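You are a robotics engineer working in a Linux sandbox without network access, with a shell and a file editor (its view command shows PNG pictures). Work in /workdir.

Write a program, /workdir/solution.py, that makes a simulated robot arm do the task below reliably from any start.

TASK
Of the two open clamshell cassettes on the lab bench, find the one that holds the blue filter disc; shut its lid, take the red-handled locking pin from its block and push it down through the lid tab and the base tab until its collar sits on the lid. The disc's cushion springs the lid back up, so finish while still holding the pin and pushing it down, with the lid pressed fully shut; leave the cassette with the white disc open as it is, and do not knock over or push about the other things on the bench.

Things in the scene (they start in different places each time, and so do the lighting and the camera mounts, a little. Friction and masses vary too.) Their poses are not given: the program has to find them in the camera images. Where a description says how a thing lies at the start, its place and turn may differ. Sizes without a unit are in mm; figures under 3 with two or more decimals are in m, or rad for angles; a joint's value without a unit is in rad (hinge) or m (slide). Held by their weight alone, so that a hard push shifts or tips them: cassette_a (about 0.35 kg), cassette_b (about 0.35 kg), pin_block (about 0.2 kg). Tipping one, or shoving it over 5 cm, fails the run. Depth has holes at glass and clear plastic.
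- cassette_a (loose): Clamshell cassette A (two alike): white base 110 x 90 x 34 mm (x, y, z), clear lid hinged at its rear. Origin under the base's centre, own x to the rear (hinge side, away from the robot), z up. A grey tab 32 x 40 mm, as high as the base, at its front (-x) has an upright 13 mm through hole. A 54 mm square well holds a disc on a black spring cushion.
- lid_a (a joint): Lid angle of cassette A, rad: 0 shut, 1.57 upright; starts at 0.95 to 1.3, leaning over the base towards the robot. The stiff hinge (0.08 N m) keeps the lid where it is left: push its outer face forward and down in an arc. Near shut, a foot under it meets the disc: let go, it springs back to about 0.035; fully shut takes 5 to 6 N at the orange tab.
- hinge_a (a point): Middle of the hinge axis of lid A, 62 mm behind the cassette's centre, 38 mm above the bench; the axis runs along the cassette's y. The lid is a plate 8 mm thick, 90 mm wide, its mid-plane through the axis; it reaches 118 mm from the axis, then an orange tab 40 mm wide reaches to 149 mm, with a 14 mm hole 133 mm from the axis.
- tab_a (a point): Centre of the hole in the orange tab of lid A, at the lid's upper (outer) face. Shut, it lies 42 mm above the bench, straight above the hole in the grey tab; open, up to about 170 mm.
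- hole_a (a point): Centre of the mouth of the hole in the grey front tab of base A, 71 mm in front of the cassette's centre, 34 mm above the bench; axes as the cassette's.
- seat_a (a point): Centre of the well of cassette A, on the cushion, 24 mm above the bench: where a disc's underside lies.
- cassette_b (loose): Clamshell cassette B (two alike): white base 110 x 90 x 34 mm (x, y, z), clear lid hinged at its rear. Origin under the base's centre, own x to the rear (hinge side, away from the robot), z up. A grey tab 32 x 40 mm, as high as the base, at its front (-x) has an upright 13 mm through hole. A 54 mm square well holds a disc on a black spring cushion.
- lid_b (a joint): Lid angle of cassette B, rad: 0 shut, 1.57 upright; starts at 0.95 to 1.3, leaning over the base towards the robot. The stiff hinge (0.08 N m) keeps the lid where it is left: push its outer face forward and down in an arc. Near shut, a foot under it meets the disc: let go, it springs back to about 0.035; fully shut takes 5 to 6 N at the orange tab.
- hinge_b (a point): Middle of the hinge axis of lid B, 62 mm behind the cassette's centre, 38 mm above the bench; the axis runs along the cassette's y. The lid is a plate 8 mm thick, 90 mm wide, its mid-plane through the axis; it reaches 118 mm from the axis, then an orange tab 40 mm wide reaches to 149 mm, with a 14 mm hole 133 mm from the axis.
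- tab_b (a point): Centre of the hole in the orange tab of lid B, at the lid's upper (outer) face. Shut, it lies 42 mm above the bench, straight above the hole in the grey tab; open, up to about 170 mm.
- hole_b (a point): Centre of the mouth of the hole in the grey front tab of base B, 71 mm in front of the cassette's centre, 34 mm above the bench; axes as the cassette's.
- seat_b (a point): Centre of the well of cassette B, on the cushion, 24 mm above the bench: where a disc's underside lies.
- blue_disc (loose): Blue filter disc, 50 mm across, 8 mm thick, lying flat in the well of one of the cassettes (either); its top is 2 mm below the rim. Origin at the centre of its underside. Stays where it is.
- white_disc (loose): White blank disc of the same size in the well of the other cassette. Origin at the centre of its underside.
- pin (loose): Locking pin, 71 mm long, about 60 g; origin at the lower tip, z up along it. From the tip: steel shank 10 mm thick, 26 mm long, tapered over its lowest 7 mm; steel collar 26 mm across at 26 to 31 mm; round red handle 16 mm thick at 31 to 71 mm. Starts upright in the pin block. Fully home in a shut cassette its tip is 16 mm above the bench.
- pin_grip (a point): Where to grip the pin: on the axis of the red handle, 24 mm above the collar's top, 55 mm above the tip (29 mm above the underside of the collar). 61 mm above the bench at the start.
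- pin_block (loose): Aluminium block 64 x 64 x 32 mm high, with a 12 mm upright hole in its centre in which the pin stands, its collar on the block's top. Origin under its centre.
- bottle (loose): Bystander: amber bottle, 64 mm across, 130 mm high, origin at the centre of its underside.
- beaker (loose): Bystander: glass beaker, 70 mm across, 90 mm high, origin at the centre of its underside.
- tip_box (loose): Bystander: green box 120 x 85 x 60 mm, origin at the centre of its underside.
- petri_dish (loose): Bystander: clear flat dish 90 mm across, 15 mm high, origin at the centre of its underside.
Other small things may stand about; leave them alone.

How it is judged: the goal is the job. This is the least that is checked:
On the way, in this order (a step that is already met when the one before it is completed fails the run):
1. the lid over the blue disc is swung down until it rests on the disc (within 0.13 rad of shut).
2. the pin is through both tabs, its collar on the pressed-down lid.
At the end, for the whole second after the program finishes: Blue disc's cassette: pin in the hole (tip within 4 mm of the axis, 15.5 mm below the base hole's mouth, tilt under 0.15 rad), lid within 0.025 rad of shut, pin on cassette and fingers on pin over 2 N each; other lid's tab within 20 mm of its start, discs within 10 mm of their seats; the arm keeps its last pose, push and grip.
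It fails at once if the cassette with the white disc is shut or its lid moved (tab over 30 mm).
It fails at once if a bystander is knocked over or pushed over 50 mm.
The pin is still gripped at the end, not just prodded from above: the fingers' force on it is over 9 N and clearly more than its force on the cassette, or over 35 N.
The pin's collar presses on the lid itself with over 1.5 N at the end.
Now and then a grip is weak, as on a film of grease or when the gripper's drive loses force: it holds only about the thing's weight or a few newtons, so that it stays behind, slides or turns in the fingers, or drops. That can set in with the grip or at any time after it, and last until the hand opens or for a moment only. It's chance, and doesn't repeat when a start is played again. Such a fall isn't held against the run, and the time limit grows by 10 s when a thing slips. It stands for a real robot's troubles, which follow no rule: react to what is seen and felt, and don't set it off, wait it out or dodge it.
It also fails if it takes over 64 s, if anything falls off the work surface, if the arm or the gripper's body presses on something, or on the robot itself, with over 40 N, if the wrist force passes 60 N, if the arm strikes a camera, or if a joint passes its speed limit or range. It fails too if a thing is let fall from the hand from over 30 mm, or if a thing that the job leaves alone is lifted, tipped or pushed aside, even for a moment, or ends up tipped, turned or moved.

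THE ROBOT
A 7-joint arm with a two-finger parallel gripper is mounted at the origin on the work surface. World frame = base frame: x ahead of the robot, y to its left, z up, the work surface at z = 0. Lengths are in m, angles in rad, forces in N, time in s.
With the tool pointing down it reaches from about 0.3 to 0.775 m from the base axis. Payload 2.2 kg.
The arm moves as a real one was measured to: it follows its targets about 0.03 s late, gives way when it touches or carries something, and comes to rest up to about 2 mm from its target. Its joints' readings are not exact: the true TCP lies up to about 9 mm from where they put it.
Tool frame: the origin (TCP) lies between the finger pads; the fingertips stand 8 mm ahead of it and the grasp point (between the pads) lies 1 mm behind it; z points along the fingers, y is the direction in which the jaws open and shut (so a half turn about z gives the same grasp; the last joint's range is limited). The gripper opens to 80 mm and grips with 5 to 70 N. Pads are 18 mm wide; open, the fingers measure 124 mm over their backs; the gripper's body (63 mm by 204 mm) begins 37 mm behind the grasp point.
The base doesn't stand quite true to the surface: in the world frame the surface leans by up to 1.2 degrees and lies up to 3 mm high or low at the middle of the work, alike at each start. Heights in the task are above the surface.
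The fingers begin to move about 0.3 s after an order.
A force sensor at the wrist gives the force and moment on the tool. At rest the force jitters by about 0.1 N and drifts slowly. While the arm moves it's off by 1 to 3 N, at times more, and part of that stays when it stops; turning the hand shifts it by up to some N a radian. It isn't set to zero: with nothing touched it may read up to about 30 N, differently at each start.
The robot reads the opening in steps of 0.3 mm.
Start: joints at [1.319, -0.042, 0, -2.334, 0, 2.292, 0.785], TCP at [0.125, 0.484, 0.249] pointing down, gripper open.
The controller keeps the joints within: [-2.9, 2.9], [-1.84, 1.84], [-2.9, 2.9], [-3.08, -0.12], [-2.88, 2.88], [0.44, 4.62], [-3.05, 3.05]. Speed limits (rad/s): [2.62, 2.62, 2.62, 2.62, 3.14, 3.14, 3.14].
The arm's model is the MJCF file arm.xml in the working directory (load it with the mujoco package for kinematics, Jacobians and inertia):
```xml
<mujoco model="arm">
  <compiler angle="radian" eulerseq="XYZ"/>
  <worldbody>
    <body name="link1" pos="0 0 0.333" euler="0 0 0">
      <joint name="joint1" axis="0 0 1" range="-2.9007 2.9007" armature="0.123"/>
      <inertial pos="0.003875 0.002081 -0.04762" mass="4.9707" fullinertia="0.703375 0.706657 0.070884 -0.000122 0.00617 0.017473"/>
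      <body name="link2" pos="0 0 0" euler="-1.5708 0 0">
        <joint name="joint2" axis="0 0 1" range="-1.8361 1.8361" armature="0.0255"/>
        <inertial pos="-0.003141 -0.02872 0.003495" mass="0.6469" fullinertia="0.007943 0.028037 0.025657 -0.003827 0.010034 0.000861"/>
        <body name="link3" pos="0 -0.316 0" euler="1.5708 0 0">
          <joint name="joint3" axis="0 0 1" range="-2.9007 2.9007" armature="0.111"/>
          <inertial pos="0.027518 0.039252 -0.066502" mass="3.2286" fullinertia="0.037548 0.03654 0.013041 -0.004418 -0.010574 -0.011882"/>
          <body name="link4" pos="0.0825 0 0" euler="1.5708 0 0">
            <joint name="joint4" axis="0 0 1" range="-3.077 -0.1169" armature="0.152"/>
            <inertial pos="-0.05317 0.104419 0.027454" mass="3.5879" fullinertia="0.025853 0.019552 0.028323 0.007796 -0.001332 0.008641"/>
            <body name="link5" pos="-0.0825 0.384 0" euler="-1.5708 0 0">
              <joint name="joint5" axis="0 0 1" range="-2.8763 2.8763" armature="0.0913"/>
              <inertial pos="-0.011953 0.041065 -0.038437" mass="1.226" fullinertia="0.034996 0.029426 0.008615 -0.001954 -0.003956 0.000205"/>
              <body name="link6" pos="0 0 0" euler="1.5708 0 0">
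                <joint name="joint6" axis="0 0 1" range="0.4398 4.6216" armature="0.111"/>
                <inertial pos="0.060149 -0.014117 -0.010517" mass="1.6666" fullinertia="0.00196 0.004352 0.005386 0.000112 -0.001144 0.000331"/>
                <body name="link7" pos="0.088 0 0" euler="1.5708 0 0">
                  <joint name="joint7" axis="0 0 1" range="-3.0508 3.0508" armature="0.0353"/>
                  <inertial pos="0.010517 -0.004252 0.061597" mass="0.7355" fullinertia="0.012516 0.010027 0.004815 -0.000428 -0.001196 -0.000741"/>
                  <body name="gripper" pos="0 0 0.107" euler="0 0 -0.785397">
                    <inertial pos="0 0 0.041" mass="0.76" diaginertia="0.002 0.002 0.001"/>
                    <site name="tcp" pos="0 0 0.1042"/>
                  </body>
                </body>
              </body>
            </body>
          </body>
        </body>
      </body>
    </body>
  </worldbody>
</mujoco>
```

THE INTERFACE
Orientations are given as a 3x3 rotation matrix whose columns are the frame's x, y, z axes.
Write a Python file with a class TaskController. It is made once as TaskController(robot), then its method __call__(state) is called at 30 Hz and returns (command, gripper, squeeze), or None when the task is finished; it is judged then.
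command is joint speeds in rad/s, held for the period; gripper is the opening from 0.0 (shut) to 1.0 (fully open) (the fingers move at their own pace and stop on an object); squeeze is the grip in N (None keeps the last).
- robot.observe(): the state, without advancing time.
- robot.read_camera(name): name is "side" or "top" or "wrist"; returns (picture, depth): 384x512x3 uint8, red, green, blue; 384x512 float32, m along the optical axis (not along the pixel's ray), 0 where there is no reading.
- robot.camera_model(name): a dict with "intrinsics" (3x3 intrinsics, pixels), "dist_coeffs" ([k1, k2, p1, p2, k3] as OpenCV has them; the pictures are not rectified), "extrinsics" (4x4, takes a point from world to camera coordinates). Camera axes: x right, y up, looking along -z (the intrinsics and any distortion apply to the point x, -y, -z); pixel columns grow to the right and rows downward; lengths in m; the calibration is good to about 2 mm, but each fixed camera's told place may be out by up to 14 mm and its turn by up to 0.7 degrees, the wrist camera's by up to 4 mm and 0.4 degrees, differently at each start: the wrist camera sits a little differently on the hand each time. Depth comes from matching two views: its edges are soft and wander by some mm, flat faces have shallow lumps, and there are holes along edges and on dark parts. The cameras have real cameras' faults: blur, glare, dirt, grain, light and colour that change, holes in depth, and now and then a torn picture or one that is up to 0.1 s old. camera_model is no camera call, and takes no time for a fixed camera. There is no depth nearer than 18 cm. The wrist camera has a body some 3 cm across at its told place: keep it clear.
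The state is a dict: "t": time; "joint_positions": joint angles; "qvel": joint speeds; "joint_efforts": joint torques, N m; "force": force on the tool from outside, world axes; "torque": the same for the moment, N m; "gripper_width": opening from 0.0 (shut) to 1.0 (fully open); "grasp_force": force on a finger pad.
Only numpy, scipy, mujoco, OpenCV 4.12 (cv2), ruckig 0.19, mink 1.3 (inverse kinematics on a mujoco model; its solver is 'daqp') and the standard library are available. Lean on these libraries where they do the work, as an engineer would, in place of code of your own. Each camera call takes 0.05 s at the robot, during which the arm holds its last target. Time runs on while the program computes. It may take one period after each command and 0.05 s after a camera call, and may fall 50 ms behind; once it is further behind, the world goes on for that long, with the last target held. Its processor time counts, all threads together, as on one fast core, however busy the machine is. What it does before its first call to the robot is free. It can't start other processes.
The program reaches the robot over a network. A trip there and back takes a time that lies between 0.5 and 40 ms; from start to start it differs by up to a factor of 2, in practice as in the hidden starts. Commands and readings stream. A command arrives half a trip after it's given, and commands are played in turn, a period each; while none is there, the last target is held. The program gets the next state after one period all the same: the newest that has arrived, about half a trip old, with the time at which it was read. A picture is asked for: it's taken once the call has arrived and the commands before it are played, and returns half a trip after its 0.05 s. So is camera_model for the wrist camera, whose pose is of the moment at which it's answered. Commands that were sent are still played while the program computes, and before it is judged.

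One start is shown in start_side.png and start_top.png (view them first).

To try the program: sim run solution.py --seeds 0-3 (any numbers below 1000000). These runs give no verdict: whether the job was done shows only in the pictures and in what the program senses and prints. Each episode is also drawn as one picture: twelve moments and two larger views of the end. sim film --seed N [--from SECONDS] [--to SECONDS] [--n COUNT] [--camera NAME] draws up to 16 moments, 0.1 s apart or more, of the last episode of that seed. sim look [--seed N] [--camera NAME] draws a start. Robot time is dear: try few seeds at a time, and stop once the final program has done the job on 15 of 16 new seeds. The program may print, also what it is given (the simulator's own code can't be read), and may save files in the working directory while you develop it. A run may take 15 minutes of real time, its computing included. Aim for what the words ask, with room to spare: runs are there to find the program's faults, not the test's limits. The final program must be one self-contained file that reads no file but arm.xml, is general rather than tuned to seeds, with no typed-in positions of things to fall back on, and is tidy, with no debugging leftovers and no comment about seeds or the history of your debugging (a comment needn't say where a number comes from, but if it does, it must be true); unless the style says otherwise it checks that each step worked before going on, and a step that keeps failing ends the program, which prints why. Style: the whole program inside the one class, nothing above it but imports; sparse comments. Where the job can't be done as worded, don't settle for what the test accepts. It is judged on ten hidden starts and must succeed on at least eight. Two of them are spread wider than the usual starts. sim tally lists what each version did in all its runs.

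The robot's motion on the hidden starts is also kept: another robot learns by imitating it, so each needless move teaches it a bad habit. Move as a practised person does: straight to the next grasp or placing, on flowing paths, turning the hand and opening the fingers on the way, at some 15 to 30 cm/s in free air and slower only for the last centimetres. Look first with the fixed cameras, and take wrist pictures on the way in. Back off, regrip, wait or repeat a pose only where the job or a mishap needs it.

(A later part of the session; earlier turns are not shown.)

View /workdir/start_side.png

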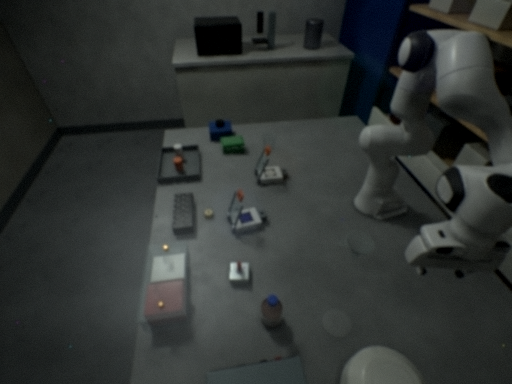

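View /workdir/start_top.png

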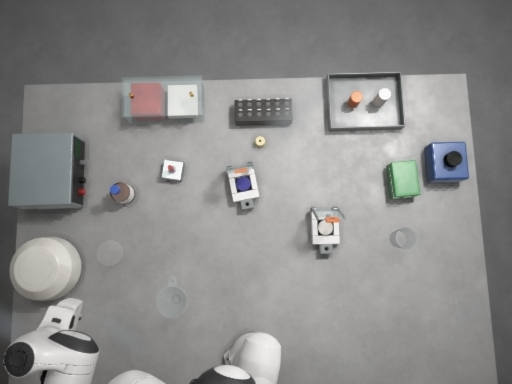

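```bash
cd /workdir; python - <<'E'
from ed import Ed
e=Ed()
e.rep("height=0.061, lying=False, seen=False)","height=0.061, where=\"block\", seen=False)")
e.rep("yield from self.pick_up() if self.pin.lying else self.draw_pin()","yield from self.pick_up() if self.pin.where == \"lying\" else self.grip_standing()")
e.rep("def draw_pin","def grip_standing")
e.rep("        self.plane, self.pin.seen, self.block[:2, 3] = view.plane, True, self.pin.grip[:2]\n",
"        self.plane, self.pin.seen = view.plane, True\n        if self.pin.where == \"block\":\n            self.block[:2, 3] = self.pin.grip[:2]\n")
e.rep("        yield from self.follow([at(yaw, 0.03)], 0.12)\n","")
e.rep('''        yaw = self.slanted_yaw() if self.pin.lying else self.hole_yaw
''','''        if self.pin.where == "hole" and (yield from self.seat(self.lead[3])):
            return
        slanted = self.pin.where == "lying"
        yield from self.follow([self.lead + [0, 0, 0.03, 0, 0, 0]], 0.12)
        yaw = self.slanted_yaw() if slanted else self.hole_yaw
''')
e.rep("attempt > 0 or self.pin.lying","attempt > 0 or slanted")
e.rep('''            if (yield from self.insert(yaw)):
''','''            yield from self.insert(yaw)
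            if (yield from self.seat(yaw)):
''')
e.rep('''self.tip_depth() > -0.025)
        for _ in range(3):
''','''self.tip_depth() > -0.025)

    def seat(self, yaw):
        """Press the pin home, taking a new grip if it slips. False if it stops short."""
        for _ in range(3):
''')
e.rep("if not self.pin.lying and self.pin.seen and",'if self.pin.where != "lying" and self.pin.seen and')
e.between("        self.pin = SimpleNamespace(grip=spot.centre, height=spot.height","    def pick_up",'''        hole = self.within(self.cassette, [-0.071, 0, 0])
        for where, stand, height in (("block", self.block[:3, 3], 0.061), ("hole", hole, 0.074)):
            if spot.height > 0.045 and np.linalg.norm((spot.centre - stand)[:2]) < 0.018:
                self.pin = SimpleNamespace(grip=spot.centre, height=height, where=where, seen=False)
                return
        self.pin = SimpleNamespace(grip=spot.centre, height=spot.height, where="lying", heading=None)
        self.pin.grip, self.pin.heading, _ = self.see_lying(view)

''')
e.rep("height=0.01, lying=True, heading=heading",'height=0.01, where="lying", heading=heading')
e.rep('''        if self.overlap(view, mask, shapes(guess)[0]) < 0.15 and not self.gripping():
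            raise''','''        if self.overlap(view, mask, shapes(guess)[0]) < 0.35:
            if self.gripping():
                return self.held
            raise''')
e.rep("np.arange(1, along[-1], 2.5)","np.arange(0, along[-1], 2.5)")
e.rep("[self.lead + [0, 0, 0.12, 0, 0, 0]]","[self.lead + [0, 0, 0.09, 0, 0, 0]]")
e.save()
E
awk 'length>130' solution.py; wc solution.py; sed -n 1,470p solution.py
```

```bash
cd /workdir; sed -n '471,$p' solution.py
```

```text
        if (yield from self.guarded(self.follow(best[1][1:], self.FAST, slow=(0.025, 0.18)), lambda: np.linalg.norm(self.force()) > 25)):
        return SimpleNamespace(picture=picture, colour=picture * lens.balance, depth=depth, lens=lens, frame=frame, hand=self.hand)
        good = (strength > max(0.25 * np.percentile(strength, 75), 1e-3)) & (edge > 2).all(1) & (edge < [509, view.lens.rows - 3]).all(1)
  987  5788 52230 solution.py
from collections import deque
from itertools import product
from types import SimpleNamespace

import cv2
import mink
import mujoco
import numpy as np
from scipy.optimize import least_squares
from scipy.spatial.transform import Rotation


class TaskController:
    """Shuts the cassette that holds the blue disc and locks it with the pin.

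    A pose is (x, y, z, yaw, pitch, roll) of the hand's frame: at the TCP, z up along the hand, x towards the camera.
    The steps are generators that move a lead pose; the arm follows its moving average, which rounds off the corners.
    """

    DT = 1 / 30
    UP = np.array([0.0, 0.0, 1.0])
    BLEND = np.convolve(np.ones(13), np.ones(4)) / 52
    FAST = 0.27
    GRIP, PRESS = 50.0, 12.0
    HANDLE, READY = 0.016, 0.05
    # Angle from upright of a pin that lies on its collar and the end of its handle, and the hand's slant to take it.
    LYING, LEAN = 1.695, 0.85
    # Footprints as rectangles (x0, x1, y0, y1), and the height of their top.
    CASSETTE = ([(-0.055, 0.055, -0.045, 0.045), (-0.087, -0.055, -0.02, 0.02)], 0.034)
    BLOCK = ([(-0.032, 0.032, -0.032, 0.032)], 0.032)
    # Boxes (centre, half size) round the gripper's body, the camera and the wrist.
    HAND = [((0, 0, 0.075), (0.032, 0.102, 0.037)), ((0.055, 0, 0.09), (0.035, 0.045, 0.025)),
            ((0, 0, 0.2), (0.055, 0.055, 0.09))]
    # Outline of the right finger's pad as the wrist camera sees it with the hand open, in the tool's axes, mm.
    PAD = [(7.9, 50, 7.2), (7.4, 40, 7.2), (4, 40, 8), (2.2, 40, 6.7), (-0.8, 40, 8), (-4.7, 40, 7.8), (-7.7, 40, 5.1),
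           (-7.4, 40, 1.1), (-5.7, 40, -2.7), (-7.5, 40, -2.8), (-7.4, 40, -9.2), (-8, 48, -9.2)]

    class Failure(Exception):
        pass

    class PinLost(Exception):
        pass

    def __init__(self, robot):
        cv2.setNumThreads(1)
        self.robot = robot
        self.model = mujoco.MjModel.from_xml_path("arm.xml")
        self.data = mujoco.MjData(self.model)
        self.config = mink.Configuration(self.model)
        self.tasks = [mink.FrameTask("tcp", "site", position_cost=1.0, orientation_cost=0.5),
                      mink.PostureTask(self.model, cost=[0, 0, 0.02, 0, 0, 0, 0])]
        self.tasks[1].set_target(np.zeros(7))
        self.limits = [mink.ConfigurationLimit(self.model, min_distance_from_limits=0.05)]
        self.lenses = {}
        self.forces = deque(maxlen=8)
        self.opening = 0.08
        self.held = None
        self.script = None

    def __call__(self, state):
        self.state = state
        self.hand = self.hand_at(state["joint_positions"])
        self.width = 0.08 * state["gripper_width"]
        self.forces.append(np.array(state["force"]))
        if self.script is None:
            self.config.update(state["joint_positions"])
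            self.lead = self.pose_of(self.hand)
            self.trail = np.tile(self.lead, (len(self.BLEND), 1))
            self.tare()
            self.script = self.job()
        try:
            next(self.script)
        except StopIteration:
            return None
        except self.Failure as why:
            print("Giving up:", why)
            return None
        self.trail = np.vstack([self.trail[1:], self.lead])
        before = self.config.q
        self.solve(self.config, self.target(), 2)
        speed = (self.config.q - before) / self.DT
        speed /= max(1.0, np.abs(speed).max() / 1.8)
        self.config.update(before + speed * self.DT)
        return speed, self.opening / 0.08, self.GRIP

    # ---- the job

    def job(self):
        self.look_round()
        yield from self.shut_lid()
        for attempt in range(5):
            try:
                if attempt:
                    yield from self.find_pin()
                yield from self.pick_up() if self.pin.where == "lying" else self.grip_standing()
                yield from self.lock()
                print("Locked: the pin is home and held down.")
                return
            except self.PinLost as why:
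                print("Mishap:", why)
        raise self.Failure("the pin keeps getting away")

    def look_round(self):
        for name in ("top", "wrist"):
            self.add_lens(name)
        self.calibrate()
        pictures, depths = [], []
        for _ in range(6):
            view = self.look("top")
            pictures.append(view.picture)
            depths.append(view.depth)
            if len(pictures) > 1:
                view.picture = np.mean(pictures, axis=0, dtype=np.float32)
                view.depth = np.sum(depths, axis=0) / np.float32(np.count_nonzero(depths, axis=0).clip(1))
            cassettes, block = self.find_things(view) if self.survey(view) else ([], None)
            if len(cassettes) == 2 and block is not None and cassettes[0].blue > cassettes[1].blue + 0.04:
                break
        else:
            raise self.Failure("the top camera does not show two cassettes, one blue disc and the pin")
        blue, white = cassettes
        self.cassette, self.angle, self.block, self.plane = blue.frame, blue.angle, block, view.plane
        self.pin = SimpleNamespace(grip=self.within(block, 0.061 * self.UP), height=0.061, where="block", seen=False)
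        self.obstacles = self.map_obstacles(view, blue, white)
        self.first_view = view

    def shut_lid(self):
        self.opening = 0.0
        yaw = self.best_yaw(lambda yaw: self.lid_sweep(yaw, self.angle, 0.0, 5), self.yaw_of(self.cassette))
        self.hole_yaw = self.best_yaw(lambda yaw: [self.over_hole(yaw, -0.026, np.zeros(3))], yaw)
        for attempt in range(3):
            above = self.lid_sweep(yaw, self.angle + 0.15, 0.0, 2)[0]
            above[2] = self.cassette[2, 3] + 0.23
            if attempt == 0:
                yield from self.follow(self.flight(above), self.FAST, slow=(0.06, 0.15))
            else:
                yield from self.follow([np.r_[self.lead[:2], above[2], self.lead[3:]], above - [0.04, 0, 0, 0, 0, 0]], 0.2)
                yield from self.settle()
            view, (cassette, self.angle) = yield from self.spot("the cassette", self.see_open, self.Failure)
            shift = np.r_[cassette[:2, 3] - self.cassette[:2, 3], 0]
            self.obstacles += shift
            self.block[:3, 3] += shift
            self.pin.grip += shift
            self.cassette, self.plane = cassette, view.plane

            sweep = self.lid_sweep(yaw, self.angle + 0.15, 0.2, 16)
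            yield from self.follow([np.r_[sweep[0, :2], cassette[2, 3] + 0.21, sweep[0, 3:]], sweep[0]], 0.17)
            yield from self.follow(sweep[1:], 0.19)
            self.tare()
            shut = self.lid_sweep(yaw, 0.0, 0.0, 1)[0]
            below = shut - [0, 0, 0.012, 0, 0, 0]
            touched = yield from self.guarded(self.follow([below], 0.05, slow=(0.02, 0.035), settle=True),
                                              lambda: self.hand[2, 3] < shut[2] + 0.012 and self.force()[2] > 4)
            if touched and self.hand[2, 3] > shut[2] - 0.004:
                return
            print("Mishap: the fingers did not come to rest on the shut lid")
        raise self.Failure("the lid does not shut")

    def grip_standing(self):
        def at(yaw, rise):
            return self.pose_of(self.placed(self.plane, 0, 0, yaw), self.pin.grip + (rise - 0.001) * self.UP)

        self.opening = self.READY
        self.pin.grip[2] = self.plane @ [*self.pin.grip[:2], 1] + self.pin.height
        yaw = self.best_yaw(lambda yaw: [at(yaw, 0)], self.hole_yaw)
        yield from self.travel(0.115, at(yaw, 0.12))
        yield from self.follow([at(yaw, 0.055)], 0.115)
        floor = self.pin.grip - (self.pin.height + 0.004) * self.UP
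        view, (self.pin.grip,) = yield from self.spot("the upright pin", self.see_standing, self.PinLost, floor)
        self.plane, self.pin.seen = view.plane, True
        if self.pin.where == "block":
            self.block[:2, 3] = self.pin.grip[:2]
        self.tare()
        yield from self.follow([at(yaw, 0.045)], 0.115)
        if (yield from self.guarded(self.follow([at(yaw, 0)], 0.11), lambda: self.force()[2] > 10)):
            raise self.PinLost("the fingers struck something on the way to the pin")
        yield from self.close()
        self.held = np.r_[((self.pin.grip - self.hand[:3, 3]) @ self.hand[:3, :3])[[0, 2]], 0.0]

    def close(self):
        """Close on the handle, again if the grip is weak."""
        for _ in range(3):
            self.opening = 0.0
            for _ in range(36):
                yield
                if self.gripping() or self.width < 0.008:
                    break
            if self.gripping():
                return
            if abs(self.width - self.HANDLE) > 0.004:
                break
            print("Mishap: the grip is weak")
            yield from self.release(0.028)
        raise self.PinLost("the fingers did not get hold of the handle")

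    def release(self, opening):
        self.held, self.opening = None, opening
        for _ in range(45):
            yield
            if self.width > opening - 0.004:
                return
        raise self.Failure("the fingers do not open")

    def gripping(self):
        return abs(self.width - self.HANDLE) < 0.004 and self.state["grasp_force"] > 0.7 * self.GRIP

    def lock(self):
        if self.pin.where == "hole" and (yield from self.seat(self.lead[3])):
            return
        slanted = self.pin.where == "lying"
        yield from self.follow([self.lead + [0, 0, 0.03, 0, 0, 0]], 0.12)
        yaw = self.slanted_yaw() if slanted else self.hole_yaw
        yield from self.travel(0.135, self.over_hole(yaw, 0.08, self.held))
        yield from self.follow([self.over_hole(yaw, 0.025, self.held)], 0.095)
        for attempt in range(5):
            floor = self.within(self.cassette, [-0.071, 0, -0.003])
            view, (self.cassette,) = yield from self.spot("the shut lid's tab", self.see_shut, self.Failure, floor)
            self.plane = view.plane
            self.held = self.see_held(view, doubt=attempt > 0 or slanted)
            yield from self.insert(yaw)
            if (yield from self.seat(yaw)):
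                return
            print("Mishap: the pin did not go home")
            yield from self.follow([self.lead + [0, 0, 0.035, 0, 0, 0], self.over_hole(yaw, 0.04, self.held)], 0.1, settle=True)
        raise self.Failure("the pin does not go into the holes")

    def insert(self, yaw):
        self.tare()
        yield from self.follow([self.over_hole(yaw, 0.017, self.held)], 0.08)
        way = self.follow([self.over_hole(yaw, -0.03, self.held)], 0.055, settle=True)
        yield from self.guarded(way, lambda: np.linalg.norm(self.force()) > 4.5 and self.tip_depth() > -0.025)

    def seat(self, yaw):
        """Press the pin home, taking a new grip if it slips. False if it stops short."""
        for _ in range(3):
            pressed = yield from self.press()
            pushed_to = self.tip_depth()
            seen = self.see_held(self.look("wrist"), doubt=False)
            slid = np.linalg.norm((seen - self.held)[:2]) > 0.006
            if slid:
                self.held = seen
            if min(pushed_to, self.tip_depth() + 0.004) < 0.02:
                return False
            if pressed and self.gripping() and not slid:
                return True
            print("Mishap: the pin slips in the fingers")
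            yield from self.release(0.032)
            seated = np.array([0.0, 0.001, 0.0])
            yield from self.follow([self.over_hole(yaw, -0.022, seated)], 0.08, settle=True)
            self.tare()
            yield from self.close()
            self.held = seated
        raise self.Failure("the fingers cannot hold the pin down")

    def press(self):
        """Push down with a steady force, yielding sideways. False if the hand sinks further than the pin can."""
        steady = 0
        for _ in range(90):
            force = self.force()
            if self.tip_depth() > 0.032:
                break
            aside = force[:2] - force[:2].clip(-2.5, 2.5)
            self.nudge(self.DT * np.r_[0.0015 * aside, 0.0018 * (force[2] - self.PRESS)].clip(-0.025, 0.025))
            steady = steady + 1 if abs(force[2] - self.PRESS) < 2 else 0
            if steady >= 8:
                return True
            yield from self.tick()
        return False

    # ---- getting a lost pin back

    def find_pin(self):
        self.held, self.opening = None, self.READY
        place = self.hand[:3, 3].copy()
        if self.pin.where != "lying" and self.pin.seen and np.linalg.norm((place - self.pin.grip)[:2]) < 0.03:
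            return
        last = None
        for _ in range(16):
            if last is None:
                place[:2] *= np.clip(np.hypot(*place[:2]), 0.38, 0.68) / np.hypot(*place[:2])
                yield from self.travel(0.14, np.r_[place[:2], 0.25, np.arctan2(place[1], place[0]), 0, 0])
                yield from self.settle()
            view = self.look("wrist")
            spots = self.red_spots(view) if self.survey(view) else []
            if not spots:
                view = self.look("top")
                spots = self.red_spots(view, self.first_view) if self.survey(view) else []
                place, last = spots[0].centre if spots else 0.75 * place, None
                continue
            spot = min(spots, key=lambda spot: np.linalg.norm((spot.centre - place)[:2]))
            self.plane = view.plane
            if last is not None and np.linalg.norm((spot.centre - last)[:2]) < 0.002:
                break
            last = spot.centre
            for _ in range(8):
                yield
        else:
            raise self.Failure("the pin is not to be seen at rest anywhere")
        hole = self.within(self.cassette, [-0.071, 0, 0])
        for where, stand, height in (("block", self.block[:3, 3], 0.061), ("hole", hole, 0.074)):
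            if spot.height > 0.045 and np.linalg.norm((spot.centre - stand)[:2]) < 0.018:
                self.pin = SimpleNamespace(grip=spot.centre, height=height, where=where, seen=False)
                return
        self.pin = SimpleNamespace(grip=spot.centre, height=spot.height, where="lying", heading=None)
        self.pin.grip, self.pin.heading, _ = self.see_lying(view)

    def pick_up(self):
        """Take the lying pin at a slant, so that the opposite slant stands it upright; move it first if there is no room."""
        self.opening = 0.034
        for lean in (self.LEAN, 0.72, 0.6):
            poses = self.slant_approach(self.pin.grip, self.pin.heading, lean)
            if self.clearance(poses, above=self.pin.height - 0.005) > 0.008 and self.attainable(poses):
                break
        else:
            yield from self.grip_lying(0.0)
            yield from self.lay_aside()
            lean = self.LEAN
        yield from self.grip_lying(lean)

    def slant_approach(self, grip, heading, lean):
        return [self.at_lying(grip, heading, lean, back) for back in (0.13, 0.06, 0)]

    def grip_lying(self, lean):
        pin = self.pin
        yield from self.travel(0.14, self.at_lying(pin.grip, pin.heading, lean, 0.13))
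        yield from self.follow([self.at_lying(pin.grip, pin.heading, lean, 0.11)], 0.1, settle=True)
        view, (pin.grip, pin.heading) = yield from self.spot("the lying pin", self.see_lying, self.PinLost)
        self.plane = view.plane
        self.tare()
        way = [self.at_lying(pin.grip, pin.heading, lean, back) for back in (0.07, 0)]
        yield from self.guarded(self.follow(way, 0.12, slow=(0.025, 0.04), settle=True), lambda: self.force()[2] > 6)
        if np.linalg.norm(self.hand[:3, 3] - pin.grip) > 0.014:
            raise self.PinLost("the fingers struck something on the way to the pin")
        yield from self.close()
        self.held = np.r_[((pin.grip - self.hand[:3, 3]) @ self.hand[:3, :3])[[0, 2]], lean - self.LYING]

    def lay_aside(self):
        """Lay the pin on a free patch of the bench, turned so that it can be taken at a slant."""
        yield from self.follow([self.lead + [0, 0, 0.09, 0, 0, 0]], 0.18)
        choices = []
        for radius, bearing in product((0.38, 0.44, 0.5, 0.56), np.arange(-0.8, 0.81, 0.16)):
            place = radius * np.array([np.cos(bearing), np.sin(bearing), 0])
            place[2] = self.plane @ [*place[:2], 1] + 0.01
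            if np.linalg.norm(self.obstacles[:, :2] - place[:2], axis=1).min() > 0.07:
                for heading in bearing + np.array([-0.9, 0.9, 1.6, 2.3]):
                    room = self.clearance(self.slant_approach(place, heading, self.LEAN), above=0)
                    way = np.linalg.norm(place - self.pin.grip) + 0.1 * abs(heading - self.lead[3])
                    choices.append((min(room, 0.03) - 0.02 * way, place, heading))
        for _, place, heading in sorted(choices, key=lambda choice: -choice[0])[:20]:
            above, down = (self.at_lying(place, heading, 0.0, back) for back in (0.1, -0.008))
            if self.attainable([above] + self.slant_approach(place, heading, self.LEAN)):
                break
        else:
            raise self.Failure("there is no free patch to lay the pin on")
        yield from self.travel(0.1, above)
        yield from self.follow([(above + down) / 2], 0.12)
        self.tare()
        yield from self.guarded(self.follow([down], 0.1, slow=(0.025, 0.03), settle=True),
                                lambda: self.force()[2] > 4.5 and self.hand[2, 3] < place[2] + 0.015)
        yield from self.release(0.034)
        self.pin = SimpleNamespace(grip=place, height=0.01, where="lying", heading=heading)

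    def at_lying(self, grip, heading, lean, back):
        """Pose `back` from a grip on the lying pin, the hand leaning away from its tip by `lean`."""
        middle = np.arctan2(grip[1], grip[0]) + np.pi / 4
        yaw = middle + (heading - middle + np.pi) % (2 * np.pi) - np.pi
        pose = np.r_[grip + (0.001 + 0.004 * lean) * self.UP, yaw, -lean, 0]
        pose[:3] += back * self.frame_of(pose)[:3, 2]
        return pose

    def slanted_yaw(self):
        """A yaw at which the slanted hand can reach the hole and has room there."""
        ranked = []
        for yaw in np.arange(-1.8, 3.0, 0.3):
            poses = [self.over_hole(yaw, rise, self.held) for rise in (0.075, -0.026)]
            ranked.append((min(self.clearance(poses, above=0), 0.012) + 0.3 * min(self.clearance(poses), 0.03)
                           - 0.0005 * abs(yaw - self.lead[3]), yaw, poses))
        for _, yaw, poses in sorted(ranked, key=lambda entry: -entry[0]):
            if self.attainable([self.lead + [0, 0, 0.09, 0, 0, 0]] + poses):
                return yaw
        raise self.Failure("the hole cannot be reached with the pin held at a slant")

    def attainable(self, poses):
        """Whether the arm can go on through `poses` without coming up against a joint's limit or a singular pose."""
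        config = mink.Configuration(self.model, self.config.q)
        for a, b in zip([self.lead] + poses, poses):
            for pose in np.linspace(a, b, 8):
                self.solve(config, pose, 1)
            self.solve(config, b, 2)
            margin = np.abs(self.model.jnt_range - config.q[:, None]).min()
            if np.abs(self.hand_at(config.q) - self.frame_of(b)).max() > 0.002 or margin < 0.08 or config.q[3] > -0.7:
                return False
        return True

    # ---- poses

    @staticmethod
    def frame_of(pose):
        frame = np.eye(4)
        frame[:3, :3], frame[:3, 3] = Rotation.from_euler("ZYX", pose[3:]).as_matrix(), pose[:3]
        return frame

    @staticmethod
    def pose_of(frame, position=None):
        return np.r_[frame[:3, 3] if position is None else position, Rotation.from_matrix(frame[:3, :3]).as_euler("ZYX")]

    def pin_frame(self, held):
        return self.frame_of([held[0], 0, held[1], 0, held[2], 0])

    def over_hole(self, yaw, rise, held):
        """Pose that holds the pin upright with its tip `rise` above the pressed-down tab."""
        pin = self.placed(self.plane, 0, 0, yaw)
        pin[:3, 3] = self.within(self.cassette, [-0.071, 0, 0.097 + rise])
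        return self.pose_of(pin @ np.linalg.inv(self.pin_frame(held)))

    def tip_depth(self):
        tip = self.within(self.hand @ self.pin_frame(self.held), -0.055 * self.UP)
        return 0.042 - (tip - self.cassette[:3, 3]) @ self.cassette[:3, 2]

    def lid_sweep(self, yaw, first, last, count):
        """Poses that carry the shut fingertips' leading edge round with the lid's outer face."""
        angles = np.linspace(first, last, count)
        points = self.within(self.cassette, self.on_lid(angles, 0.115 + 0.01 * angles, 0, 0.004) + [0.009, 0, 0.008])
        return np.array([self.pose_of(self.placed(self.plane, 0, 0, yaw), point) for point in points])

    # ---- keeping clear

    def map_obstacles(self, view, blue, white):
        """Points (x, y, height above the bench) on top of the things that stand about."""
        height = cv2.medianBlur(np.nan_to_num(view.height), 3)
        # Glass gives no depth, so any large gap in the depth is taken to be as high as the beaker.
        disc = cv2.getStructuringElement(cv2.MORPH_ELLIPSE, (19, 19))
        gaps = cv2.filter2D(np.float32((view.depth == 0) | (height > 0.04)), -1, disc / disc.sum()) > 0.72
        rays = view.lens.rays[(cv2.dilate(np.uint8(gaps), disc) > 0) & (view.depth == 0)] @ view.frame[:3, :3].T
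        glass = view.frame[:3, 3] + rays * ((view.plane[2] + 0.09 - view.frame[2, 3]) / rays[:, 2:])
        solid = (height > 0.018) & (view.depth > 0)
        points = np.r_[np.c_[view.cloud[solid][:, :2], height[solid]], glass * [1, 1, 0] + 0.09 * self.UP]
        distance = np.hypot(points[:, 0], points[:, 1])
        keep = (points[:, 0] > 0.22) & (distance > 0.28) & (distance < 0.95) & (points[:, 2] < 0.22)
        keep &= np.linalg.norm(points[:, :2] - self.hand[:2, 3], axis=1) > 0.14
        known = []
        for frame, half in ((blue.frame, (0.095, 0.075)), (white.frame, (0.095, 0.075)), (self.block, (0.045, 0.045))):
            keep &= (np.abs((points - frame[:3, 3]) @ frame[:3, :2]) > half).any(1)
        radius, across = np.mgrid[0:0.149:11j, -1:1:7j].reshape(2, -1)
        across = across * np.where(radius > 0.125, 0.02, 0.047)
        for frame, local in ((blue.frame, self.on_lid(0.035, radius, across, 0.004)),
                             (white.frame, self.on_lid(0.0, radius, across, -0.004)),
                             (white.frame, self.on_lid(white.angle, radius, across)),
                             (self.block, np.mgrid[-0.032:0.032:5j, -0.032:0.032:5j, 0.032:1:1].reshape(3, -1).T)):
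            known.append(np.c_[self.within(frame, local)[:, :2], local[:, 2]])
        points = points[keep][np.argsort(-points[keep, 2])]
        return np.concatenate([points[np.unique(np.round(points[:, :2] / 0.018), axis=0, return_index=True)[1]]] + known)

    def clearance(self, poses, held=None, above=0.052):
        """Least distance from the hand, and the pin in it, to the obstacles higher than `above`."""
        poses = np.asarray(poses)
        points = self.obstacles[self.obstacles[:, 2] > above]
        points = points[(np.abs(points[:, :2] - poses[:, :2].mean(0)) < np.ptp(poses[:, :2], axis=0) + 0.25).all(1)]
        points = points + np.outer(points[:, :2] @ self.plane[:2] + self.plane[2], self.UP)
        local = (points - poses[:, None, :3]) @ Rotation.from_euler("ZYX", poses[:, 3:]).as_matrix()
        local = local[(local ** 2).sum(2) < 0.3 ** 2]
        boxes = self.HAND + [((0, 0, 0.015), (0.011, max(self.opening, self.HANDLE) / 2 + 0.018, 0.023))]
        if held is not None:
            boxes.append((self.within(self.pin_frame(held), -0.035 * self.UP), (0.015, 0.015, 0.02)))
        return min(np.linalg.norm((np.abs(local - centre) - half).clip(0), axis=1).min(initial=1) for centre, half in boxes)

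    def best_yaw(self, poses, wish):
        """The yaw nearest to `wish` at which poses(yaw) keep well clear and the last joint stays in its range."""
        x, y = poses(wish)[0][:2]
        yaws = np.r_[wish, np.arange(-1.65, 1.66, 0.15)]
        best = (-1, wish)
```

```text
        for yaw in sorted(yaws[yaws > np.arctan2(y, x) - 2.1], key=lambda yaw: abs(yaw - wish)):
            room = self.clearance(poses(yaw))
            if room > 0.028:
                return yaw
            best = max(best, (room, yaw))
        return best[1]

    def flight(self, end):
        """Line from the lead to `end`, bowed outwards where it would come close to the base."""
        share = np.linspace(0, 1, 12)[:, None]
        path = self.lead + share * (end - self.lead)
        middle = path[:, :2].mean(0)
        path[:, :2] += 4 * share * (1 - share) * middle * max(0.0, 0.4 / np.linalg.norm(middle) - 1)
        return path[1:]

    def travel(self, lift, end):
        """Rise to `lift` above the bench, then take the shortest clear way to `end`."""
        start = self.lead.copy()
        start[2] = max(start[2], self.plane @ [*start[:2], 1] + lift)
        inward = np.r_[-(start + end)[:2] / np.linalg.norm((start + end)[:2]), 0, 0, 0, 0]
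        routes = []
        for rise, bow, share in product(np.arange(0, 0.18, 0.025), (0, 0.05, 0.1, 0.15), (0.25, 0.0)):
            route = start + np.outer([0, share, 1 - share, 1], end - start) + np.outer([0, bow, bow, 0], inward)
            route[1:3, 2] = np.maximum(route[1:3, 2], start[2] + rise)
            if bow == 0 or np.hypot(*route[1:3, :2].mean(0)) > 0.36:
                routes.append(route)
        routes.sort(key=lambda route: np.linalg.norm(np.diff(route[:, :3], axis=0), axis=1).sum())
        rising = self.follow([start], 0.22)
        need = min(0.035, self.clearance([start, end], self.held) - 0.002)
        best = (-1, None)
        for i, route in enumerate(routes):
            poses = np.concatenate([np.linspace(a, b, 7) for a, b in zip(route, route[1:])])
            best = max(best, (self.clearance(poses, self.held), route), key=lambda pair: pair[0])
            if best[0] >= need:
                break
            if i % 12 == 11 and next(rising, True) is None:
                yield
        yield from rising
        self.tare()
        if (yield from self.guarded(self.follow(best[1][1:], self.FAST, slow=(0.025, 0.18)), lambda: np.linalg.norm(self.force()) > 25)):
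            raise self.Failure("the hand ran into something")

    # ---- motion

    def hand_at(self, q):
        self.data.qpos[:] = q
        mujoco.mj_kinematics(self.model, self.data)
        frame = np.eye(4)
        frame[:3, :3], frame[:3, 3] = self.data.site_xmat[0].reshape(3, 3) * [1, -1, -1], self.data.site_xpos[0]
        return frame

    def solve(self, config, pose, rounds):
        self.tasks[0].set_target(mink.SE3.from_matrix(self.frame_of(pose) * [1, -1, -1, 1]))
        for _ in range(rounds):
            config.integrate_inplace(mink.solve_ik(config, self.tasks, self.DT, "daqp", 1e-4, limits=self.limits), self.DT)

    def target(self):
        return self.BLEND @ self.trail

    def tare(self):
        self.zero = np.mean(self.forces, axis=0)

    def force(self):
        return self.forces[-1] - self.zero

    def tick(self):
        if self.held is not None and self.width < 0.008:
            raise self.PinLost("the pin has left the fingers")
        yield

    def follow(self, poses, speed, slow=(0.0, 0.0), settle=False):
        """Move the lead through `poses`; slow = (distance, speed) holds for the last stretch."""
        poses = np.vstack([self.lead, poses])
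        along = np.r_[0, np.cumsum(np.linalg.norm(np.diff(poses, axis=0) * [1, 1, 1, 0.2, 0.25, 0.25], axis=1) + 1e-9)]
        length, tail = along[-1], min(slow[0], along[-1])
        times = np.cumsum([0, (length - tail) / speed, tail / (slow[1] or speed)])
        for t in np.linspace(0, times[-1], max(1, round(times[-1] / self.DT)) + 1)[1:]:
            done = np.interp(t, times, [0, length - tail, length])
            self.lead = np.array([np.interp(done, along, column) for column in poses.T])
            yield from self.tick()
        if settle:
            yield from self.settle()

    def settle(self):
        while np.abs(self.trail - self.lead).max() > 1e-6:
            yield from self.tick()
        for _ in range(3):
            yield from self.tick()

    def guarded(self, motion, stop):
        """Run `motion`, but halt and return True as soon as stop() holds."""
        for _ in motion:
            yield
            if stop():
                self.lead = self.target()
                self.trail[:] = self.lead
                return True
        return False

    def nudge(self, shift):
        self.trail[:, :3] += shift
        self.lead[:3] += shift

    # ---- pictures

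    def spot(self, what, see, error, floor=None):
        """Find something with the wrist camera; if the picture is no good, come to rest and try other viewpoints."""
        for attempt in range(6):
            view = self.look("wrist")
            if self.survey(view):
                # On the way down, a picture that shows the bench below the point `floor` may be an old one.
                if attempt == 0 and floor is not None and view.plane @ [*floor[:2], 1] < floor[2]:
                    yield from self.tick()
                    continue
                *found, quality = see(view)
                if quality > 0.4:
                    return view, found
            if attempt in (1, 3):
                aside = self.within(self.frame_of(self.lead), [-0.015, 0.01 * (2 - attempt), 0])
                yield from self.follow([np.r_[aside[:2], self.lead[2] + 0.025, self.lead[3:]]], 0.1)
            yield from self.settle()
        raise error(f"the wrist camera does not find {what}")

    def look(self, name):
        picture, depth = self.robot.read_camera(name)
        lens = self.lenses[name]
        frame = self.hand @ lens.frame if name == "wrist" else lens.frame
        return SimpleNamespace(picture=picture, colour=picture * lens.balance, depth=depth, lens=lens, frame=frame, hand=self.hand)

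    def add_lens(self, name):
        told = self.robot.camera_model(name)
        k, dist = np.array(told["intrinsics"], float), np.array(told["dist_coeffs"], float)
        frame = np.linalg.inv(told["extrinsics"]) @ np.diag([1.0, -1, -1, 1])
        if name == "wrist":
            frame = np.linalg.inv(self.hand) @ frame
        pixels = np.mgrid[:512, :384].T.astype(np.float32)
        rays = cv2.undistortPoints(pixels.reshape(-1, 1, 2), k, dist).reshape(384, 512, 2)
        rays = np.dstack([rays, np.ones((384, 512), np.float32)])
        self.lenses[name] = SimpleNamespace(k=k, dist=dist, frame=frame, rays=rays, rows=384, balance=np.ones(3, np.float32))

    @staticmethod
    def project(view, points):
        p = (np.asarray(points) - view.frame[:3, 3]) @ view.frame[:3, :3]
        xy = np.clip(p[..., :2] / np.maximum(p[..., 2:], 1e-3), -1.1, 1.1)
        k1, k2, p1, p2, k3 = view.lens.dist
        x, y = xy[..., 0], xy[..., 1]
        r2 = x * x + y * y
        radial = 1 + r2 * (k1 + r2 * (k2 + r2 * k3))
        k = view.lens.k
        return np.stack([k[0, 2] + k[0, 0] * (x * radial + 2 * p1 * x * y + p2 * (r2 + 2 * x * x)),
                         k[1, 2] + k[1, 1] * (y * radial + 2 * p2 * x * y + p1 * (r2 + 2 * y * y))], -1)

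    def sample(self, view, image, points, outside=0.0):
        pixels = self.project(view, points).astype(np.float32)
        values = cv2.remap(image, np.atleast_3d(pixels.reshape(-1, pixels.shape[-2], 2)), None, cv2.INTER_LINEAR,
                           borderValue=(outside,) * 3)
        return values.reshape(pixels.shape[:-1] + image.shape[2:])

    def survey(self, view):
        """Fit the bench plane; give each pixel its height above it and its colour relative to the bench's."""
        cloud = (view.lens.rays * view.depth[..., None]) @ view.frame[:3, :3].T.astype(np.float32)
        cloud += view.frame[:3, 3].astype(np.float32)
        few = cloud[::6, ::6]
        bench = (view.depth[::6, ::6] > 0) & (np.abs(few[..., 2]) < 0.06) & self.reachable(few)
        if bench.sum() < 100:
            return False
        points = few[bench].astype(float)
        design = np.c_[points[:, :2], np.ones(len(points))]
        plane = np.array([0, 0, np.median(points[:, 2])])
        for band in (0.02, 0.012, 0.008, 0.006):
            near = np.abs(points[:, 2] - design @ plane) < band
            plane = np.linalg.lstsq(design[near], points[near, 2], rcond=None)[0]
        view.plane, view.cloud = plane, cloud
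        view.height = cloud @ np.float32([-plane[0], -plane[1], 1]) - np.float32(plane[2])
        view.height[view.depth == 0] = np.nan
        grey = np.median(view.picture[::6, ::6][bench][near], axis=0) + 1.0
        view.lens.balance = np.float32(grey.mean() / grey)
        view.colour = view.picture * view.lens.balance
        return True

    @staticmethod
    def reachable(points):
        distance = np.hypot(points[..., 0], points[..., 1])
        return (distance > 0.25) & (distance < 0.8) & (points[..., 0] > 0.1)

    @staticmethod
    def tint(colour, name):
        r, g, b = np.moveaxis(colour.astype(np.float32), -1, 0)
        if name == "red":
            excess = r - g - 1.5 * np.abs(g - b)
        elif name == "orange":
            excess = np.minimum(0.65 * (r - b), 2.5 * (g - b))
        else:
            excess = b - np.maximum(r, g)
        return excess / (np.maximum(r, b) + 15)

    def red_mask(self, view, level):
        red, orange = (cv2.blur(self.tint(view.colour, name), (3, 3)) for name in ("red", "orange"))
        return red > np.maximum(orange, level)

    @staticmethod
    def placed(plane, x, y, yaw):
        """Frame of a thing standing on the bench."""
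        z = np.array([-plane[0], -plane[1], 1.0])
        z /= np.linalg.norm(z)
        side = np.cross(z, [np.cos(yaw), np.sin(yaw), 0])
        side /= np.linalg.norm(side)
        frame = np.eye(4)
        frame[:3] = np.c_[np.cross(side, z), side, z, [x, y, plane @ [x, y, 1]]]
        return frame

    @staticmethod
    def within(frame, points):
        return np.asarray(points) @ frame[:3, :3].T + frame[:3, 3]

    def footprints(self, view, shape, centre, span, yaws, cell, count=1):
        """Best matches (score, frame) of a flat-topped shape in the height picture."""
        boxes, top = shape
        half = int((np.abs(boxes).max() * 1.2 + 0.02) / cell)
        nx, ny = (np.asarray(span) / cell).astype(int) + half
        grid = np.moveaxis(np.mgrid[-nx:nx + 1, -ny:ny + 1], 0, -1) * cell + centre
        points = np.dstack([grid, grid @ view.plane[:2] + view.plane[2] + top])
        height = self.sample(view, view.height, points, np.nan)
        level = np.nan_to_num(np.clip((height - 0.62 * top) / (0.25 * top), -1, 1) * (height < top + 0.018)).astype(np.float32)
        u, v = np.mgrid[-half:half + 1, -half:half + 1] * cell
        scores = []
        for yaw in yaws:
            x, y = u * np.cos(yaw) + v * np.sin(yaw), v * np.cos(yaw) - u * np.sin(yaw)
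            out = np.min([np.maximum(np.maximum(a - x, x - b), np.maximum(c - y, y - d)) for a, b, c, d in boxes], axis=0)
            inner = np.clip(0.5 - out / cell, 0, 1)
            ring = np.clip(0.5 + (0.016 - out) / cell, 0, 1) - inner
            scores.append(cv2.matchTemplate(level, np.float32(inner / inner.sum() - ring / ring.sum()) / 2, cv2.TM_CCORR))
        scores = np.array(scores)
        found = []
        for _ in range(count):
            k, i, j = np.unravel_index(scores.argmax(), scores.shape)
            found.append((scores[k, i, j], self.placed(view.plane, *grid[i + half, j + half], yaws[k])))
            gap = int(0.07 / cell)
            scores[:, max(i - gap, 0):i + gap, max(j - gap, 0):j + gap] = -1
        return found

    @staticmethod
    def on_lid(angle, radius, across=0.0, above=0.0):
        """Point of the lid in the cassette's frame; `above` counts from the lid's mid-plane."""
        c, s = np.cos(angle), np.sin(angle)
        return np.stack(np.broadcast_arrays(0.062 - radius * c + above * s, across, 0.038 + radius * s + above * c), -1)

    def lid_angle(self, view, cassette):
        angles = np.arange(0.7, 1.55, 0.02)
        radius, across = np.mgrid[0.121:0.149:0.005, -0.016:0.017:0.004].reshape(2, -1)
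        points = self.within(cassette, self.on_lid(angles[:, None], radius, across))
        match = self.tint(self.sample(view, view.colour, points), "orange").clip(0, 0.4).mean(1)
        best = match >= (0.9 * match.max() if match.max() > 0.02 else 0)
        return angles[best].mean(), match.max()

    def find_things(self, view):
        """The two cassettes, the one with the bluer disc first, and the frame of the block with the pin."""
        def colour(frame, points, name, percentile):
            return np.percentile(self.tint(self.sample(view, view.colour, self.within(frame, points)), name), percentile)

        middle, span = (0.48, 0), (0.3, 0.6)
        cassettes, blocks = [], []
        for _, rough in self.footprints(view, self.CASSETTE, middle, span, np.arange(-1.2, 1.21, 0.15), 0.005, 6):
            yaws = self.yaw_of(rough) + np.arange(-0.15, 0.16, 0.03)
            score, frame = self.footprints(view, self.CASSETTE, rough[:2, 3], (0.01, 0.01), yaws, 0.0025)[0]
            angle, orange = self.lid_angle(view, frame)
            if score + orange > 0.45:
                blue = colour(frame, self.ring(0.017, 0.032), "blue", 75)
                cassettes.append(SimpleNamespace(frame=frame, angle=angle, blue=blue, score=score + orange))
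        cassettes = sorted(cassettes, key=lambda cassette: -cassette.score)[:2]
        handle = np.mgrid[-0.009:0.009:7j, -0.009:0.009:7j, 0.065:1].reshape(3, -1).T
        for score, frame in self.footprints(view, self.BLOCK, middle, span, np.arange(0, 1.57, 0.196), 0.004, 8):
            score += min(0.25, colour(frame, handle, "red", 85))
            if score > 0.55 and all(np.linalg.norm((frame - c.frame)[:2, 3]) > 0.07 for c in cassettes):
                blocks.append((score, frame))
        block = max(blocks, key=lambda entry: entry[0])[1] if blocks else None
        return sorted(cassettes, key=lambda cassette: -cassette.blue), block

    @staticmethod
    def yaw_of(frame):
        return np.arctan2(frame[1, 0], frame[0, 0])

    @staticmethod
    def ring(radius, z, count=24):
        turn = np.linspace(0, 2 * np.pi, count, endpoint=False)
        return np.c_[radius * np.cos(turn), radius * np.sin(turn), np.full(count, z)]

    def edges(self, view, vertices, image, convex, reach):
        """Walk the outline of `vertices` and find, across it, the steepest fall of `image` from inside to outside."""
        pixels = self.project(view, vertices)
        order = np.arange(len(pixels))
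        if convex:
            order = cv2.convexHull(np.float32(pixels), clockwise=True, returnPoints=False).ravel()
            order = np.r_[order, order[0]]
        sides = np.diff(pixels[order], axis=0)
        lengths = np.linalg.norm(sides, axis=1) + 1e-9
        along = np.r_[0, np.cumsum(lengths)]
        side, share = np.divmod(np.interp(np.arange(0, along[-1], 2.5), along, np.arange(len(along))), 1)
        side, share = side.astype(int), share[:, None]
        normal = sides[side, ::-1] * [-1, 1] / lengths[side, None]
        point = pixels[order[side]] + share * sides[side]
        steps = np.arange(-reach - 3, reach + 4)
        across = np.float32(point[:, None] + normal[:, None] * steps[:, None])
        profile = cv2.remap(image, across, None, cv2.INTER_LINEAR, borderMode=cv2.BORDER_REPLICATE)
        fall = profile[:, :-2] - profile[:, 2:]
        peak = 2 + (fall[:, 2:-2] * (1 - 0.4 * (steps[3:-3] / reach) ** 2)).argmax(1)
        around = np.take_along_axis(fall, peak[:, None] + np.arange(-2, 3), 1)
        strength = around[:, 2]
        weight = (around - 0.4 * strength[:, None]).clip(1e-9)
        edge = point + normal * (steps[peak + 1] + weight @ np.arange(-2, 3) / weight.sum(1))[:, None]
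        good = (strength > max(0.25 * np.percentile(strength, 75), 1e-3)) & (edge > 2).all(1) & (edge < [509, view.lens.rows - 3]).all(1)
        return SimpleNamespace(a=order[side], b=order[side + 1], share=share, normal=normal, edge=edge, good=good)

    def fit(self, view, shapes, images, guess, prior, spread, reaches=(8, 4, 3), convex=True):
        """Adjust parameters until the outlines shapes(parameters) lie on edges; also return the share that does."""
        images = [cv2.GaussianBlur(image, (0, 0), 0.9) for image in images]
        prior, spread = np.asarray(prior, float), np.asarray(spread, float)

        def gaps(x):
            out = []
            for vertices, e in zip(shapes(prior + x * spread), found):
                pixels = self.project(view, vertices)
                gap = ((pixels[e.a] + e.share * (pixels[e.b] - pixels[e.a]) - e.edge) * e.normal).sum(1)
                out.append(np.where(e.good, gap, 50))
            return np.concatenate(out)

        def residuals(x):
            gap = gaps(x) / (0.3 * reach)
            return np.r_[0.6 * np.sign(gap) * np.sqrt(np.log1p(gap ** 2)), x]

        x = (np.asarray(guess) - prior) / spread
        for reach in reaches:
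            found = [self.edges(view, v, image, convex, reach) for v, image in zip(shapes(prior + x * spread), images)]
            x = least_squares(residuals, x, max_nfev=6, xtol=1e-3, ftol=1e-3).x
        return prior + x * spread, np.mean(np.abs(gaps(x)) < 1.5)

    def slide(self, view, patches, span, cell):
        """Level shift that puts each patch (points, image) best onto its colour, and how plainly the faintest shows."""
        shifts = np.mgrid[-span:span + 1e-6:cell, -span:span + 1e-6:cell, 0:1].reshape(3, -1).T
        values = [self.sample(view, image, points + shifts[:, None]) for points, image in patches]
        levels = [np.clip(0.6 * np.percentile(v, 75, axis=1).max(), 0.03, 0.2) for v in values]
        match = np.mean([(v / level).clip(0, 1).mean(1) for v, level in zip(values, levels)], axis=0)
        return shifts[match >= 0.93 * match.max()].mean(0), min(np.percentile(v[match.argmax()], 80) for v in values) / 0.08

    def calibrate(self):
        """Find where the wrist camera really sits, from where it sees the open fingers."""
        lens, shifts = self.lenses["wrist"], []
        for _ in range(6):
            shift, quality = self.see_fingers(self.look("wrist"))
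            if quality > 0.5:
                if any(np.linalg.norm(shift - other) < 0.0007 for other in shifts):
                    lens.frame[:3, 3] += shift
                    body_edge = self.project(SimpleNamespace(frame=lens.frame, lens=lens), [0.017, 0, 0.039])
                    lens.rows = min(lens.rows, int(body_edge[1]))
                    return
                shifts.append(shift)
        print("The fingers are not seen well: using the wrist camera's told place")

    def see_fingers(self, view):
        right = np.array(self.PAD) / [1000, -1000, -1000]
        pads = [right, right[::-1] * [1, -1, 1]]
        view.frame = view.lens.frame
        dark = -np.log(view.picture.mean(2, dtype=np.float32) + 20)
        soft = cv2.GaussianBlur(dark, (0, 0), 1.5)
        shifts = np.mgrid[-6:6.1:0.8, -6:6.1:0.8, -6:6.1:1.5].reshape(3, -1).T / 1000
        match = 0
        for pad in pads:
            pixels = self.project(view, pad - shifts[:, None])
            sides = np.diff(pixels, axis=1)
            lengths = np.linalg.norm(sides, axis=2)
            middle, normal = pixels[:, :-1] + sides / 2, sides[..., ::-1] * [-2, 2] / lengths[..., None]
            inside, outside = (cv2.remap(soft, np.float32(middle + s * normal), None, cv2.INTER_LINEAR) for s in (-1, 1))
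            match = match + ((inside - outside).clip(-0.25, 0.25) * lengths).sum(1)
        return self.fit(view, lambda shift: [pad - shift for pad in pads], [dark, dark], shifts[match.argmax()],
                        np.zeros(3), [0.004] * 3, (4, 3), convex=False)

    def tab_corners(self, angle):
        return self.on_lid(angle, *np.mgrid[0.118:0.149:2j, -0.02:0.02:2j, -0.004:0.004:2j].reshape(3, -1))

    def tab_patch(self, angle):
        return self.on_lid(angle, *np.mgrid[0.121:0.146:5j, -0.017:0.017:6j].reshape(2, -1))

    def see_open(self, view):
        """The open cassette's frame and lid angle, from its orange tab and blue disc."""
        cassette, angle = self.cassette, self.angle
        orange, blue = self.tint(view.colour, "orange"), self.tint(view.colour, "blue")
        start = np.r_[cassette[:2, 3], self.yaw_of(cassette), angle]
        frame = self.placed(view.plane, *start[:3])
        shift, match = self.slide(view, [(self.within(frame, self.tab_patch(angle)), orange),
                                         (self.within(frame, self.ring(0.02, 0.032)), blue)], 0.048, 0.003)
        start[:2] += shift[:2]

        def shapes(p):
            frame = self.placed(view.plane, *p[:3])
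            return self.within(frame, self.tab_corners(p[3])), self.within(frame, self.ring(0.025, 0.032))

        p, share = self.fit(view, shapes, [orange, blue], start, start, [0.01, 0.01, 0.06, 0.06], (12, 6, 3))
        return self.placed(view.plane, *p[:3]), p[3], min(match, share)

    def see_shut(self, view):
        """The shut cassette's frame, from its orange tab and the hole in it."""
        orange = self.tint(view.colour, "orange")
        bright = view.colour[..., 0] / 255
        yaw, angle = self.yaw_of(self.cassette), 0.035
        frame = self.placed(view.plane, *self.cassette[:2, 3], yaw)
        shift, match = self.slide(view, [(self.within(frame, self.tab_patch(angle)), orange)], 0.036, 0.002)
        start = np.r_[self.within(frame, [-0.071, 0, 0])[:2] + shift[:2], yaw]
        rim = self.ring(0.007, 0)
        rim = self.on_lid(angle, 0.133 + rim[:, 0], rim[:, 1], 0.004)

        def frame_at(p):
            return self.placed(view.plane, p[0] + 0.071 * np.cos(p[2]), p[1] + 0.071 * np.sin(p[2]), p[2])

        def shapes(p):
            frame = frame_at(p)
            return self.within(frame, self.tab_corners(angle)), self.within(frame, rim)

        p, share = self.fit(view, shapes, [orange, -bright], start, start, [0.005, 0.005, 0.1])
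        return frame_at(p), min(match, share)

    def handle(self):
        """The handle's two rims about the grip point; its outline shows a little smaller than it is."""
        return np.r_[self.ring(0.0076, -0.023), self.ring(0.0076, 0.0157)]

    def see_standing(self, view):
        """Grip point of the upright pin."""
        grip, height = self.pin.grip, self.pin.height
        span, self.pin.seen = 0.01 if self.pin.seen else 0.04, False
        red = self.tint(view.colour, "red")
        frame = self.placed(view.plane, *grip[:2], 0)
        inner = np.concatenate([self.ring(0.005, height + z, 6) for z in (-0.02, -0.01, 0, 0.008, 0.016)])
        shift, match = self.slide(view, [(self.within(frame, inner), red)], span, 0.002)
        start, rims = grip[:2] + shift[:2], self.handle() + height * self.UP

        def shapes(p):
            points = self.within(self.placed(view.plane, *p, 0), rims)
            return points, points[len(points) // 2:]

        p, share = self.fit(view, shapes, [red, red], start, start, [0.005] * 2)
        return self.within(self.placed(view.plane, *p, 0), height * self.UP), min(match, share)

    def overlap(self, view, mask, vertices):
        """Intersection over union of a mask, at a quarter of the picture's size, and the outline of `vertices`."""
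        drawn = np.zeros(mask.shape, np.uint8)
        cv2.fillConvexPoly(drawn, cv2.convexHull(np.int32(self.project(view, vertices) * 4)), 1, shift=4)
        drawn[view.lens.rows // 4:] = 0
        return np.count_nonzero(drawn & mask) / max(1, np.count_nonzero(drawn | mask))

    def see_held(self, view, doubt):
        """How the pin lies in the hand, which is as it was gripped unless the picture says otherwise."""
        red, rims, gripped = self.tint(view.colour, "red"), self.handle(), self.pin_frame(self.held)

        def shapes(slip):
            return [self.within(view.hand @ gripped @ self.pin_frame(slip), rims)]

        near = self.within(view.hand, np.mgrid[-0.045:0.045:2j, -0.012:0.012:2j, -0.05:0.035:2j].reshape(3, -1).T)
        mask = np.zeros((96, 128), np.uint8)
        cv2.fillConvexPoly(mask, cv2.convexHull(np.int32(self.project(view, near) / 4)), 1)
        mask &= self.red_mask(view, max(0.05, 0.25 * np.percentile(red[::4, ::4][mask > 0], 95)))[::4, ::4]
        guess = np.zeros(3)
        if self.overlap(view, mask, shapes(guess)[0]) < 0.7:
            slips = np.array(list(product((-0.004, 0, 0.004), np.arange(-0.024, 0.016, 0.003), np.arange(-0.9, 0.91, 0.1))))
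            matches = [self.overlap(view, mask, shapes(slip)[0]) for slip in slips] - np.abs(slips) @ [15, 0, 0.1]
            guess = slips[matches.argmax()]
        if self.overlap(view, mask, shapes(guess)[0]) < 0.35:
            if self.gripping():
                return self.held
            raise self.PinLost("the pin is not to be seen in the fingers")
        slip, _ = self.fit(view, shapes, [red], guess, guess * [0, 1, 1], [0.0015, 0.005, 0.1])
        if not doubt and (np.abs(slip) < [0.0025, 0.004, 0.06]).all():
            slip, _ = self.fit(view, shapes, [red], slip, np.zeros(3), [0.001, 0.0007, 0.005], (3,))
        return np.r_[(gripped @ self.pin_frame(slip))[[0, 2], 3], self.held[2] + slip[2]]

    def red_spots(self, view, before=None):
        """Red patches of about the handle's size within reach; with `before`, only those that were not red then."""
        mask = self.red_mask(view, 0.12)
        if before is not None:
            mask &= cv2.dilate(np.uint8(self.red_mask(before, 0.1)), np.ones((7, 7))) == 0
        count, labels, stats, _ = cv2.connectedComponentsWithStats(np.uint8(mask))
        eye, spots = view.frame[:3, 3], []
        for label in np.flatnonzero(stats[1:, cv2.CC_STAT_AREA] > 15) + 1:
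            heights = view.height[(labels == label) & (view.depth > 0)]
            height = max(0.01, np.median(heights) - 0.007) if len(heights) > 10 else 0.01
            rays = view.lens.rays[labels == label] @ view.frame[:3, :3].T
            normal = np.r_[-view.plane[:2], 1]
            depths = (view.plane[2] + height - eye @ normal) / (rays @ normal)
            points = eye + rays * depths[:, None]
            if 1.5e-4 < (depths ** 2).sum() / view.lens.k[0, 0] ** 2 < 1.4e-3 and self.reachable(points.mean(0)):
                spots.append(SimpleNamespace(points=points, centre=points.mean(0), height=height))
        return spots

    def see_lying(self, view):
        """Grip point of the lying pin and the heading of its tip."""
        pin, spots = self.pin, self.red_spots(view)
        if not spots:
            return pin.grip, pin.heading, 0.0
        spot = min(spots, key=lambda spot: np.linalg.norm((spot.centre - pin.grip)[:2]))
        along = np.linalg.eigh(np.cov(spot.points[:, :2].T))[1][:, 1]
        height = 0.01 if pin.height < 0.018 else pin.height
        tipped = self.frame_of([0, 0, height, 0, -self.LYING, 0])
        rims, red = self.handle(), self.tint(view.colour, "red")

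        def frame_at(p):
            return self.placed(view.plane, *p) @ tipped

        def steel(p):
            """How much the collar and shank show where they would be."""
            if pin.heading is not None:
                return np.cos(p[2] - pin.heading)
            points = self.within(frame_at(p), [(0.01, y, -0.027) for y in np.linspace(-0.008, 0.008, 8)]
                                 + [(0.004, 0, z) for z in np.linspace(-0.033, -0.048, 8)])
            raised = np.nan_to_num((self.sample(view, view.height, points, np.nan) - height + 0.01) / 0.012, nan=0.6)
            return raised.clip(0, 1).mean()

        start = max((np.r_[spot.centre[:2] - 0.004 * way, np.arctan2(way[1], way[0])] for way in (along, -along)), key=steel)
        p, share = self.fit(view, lambda p: [self.within(frame_at(p), rims)], [red], start, start, [0.005, 0.005, 0.2])
        return frame_at(p)[:3, 3], p[2], share
```

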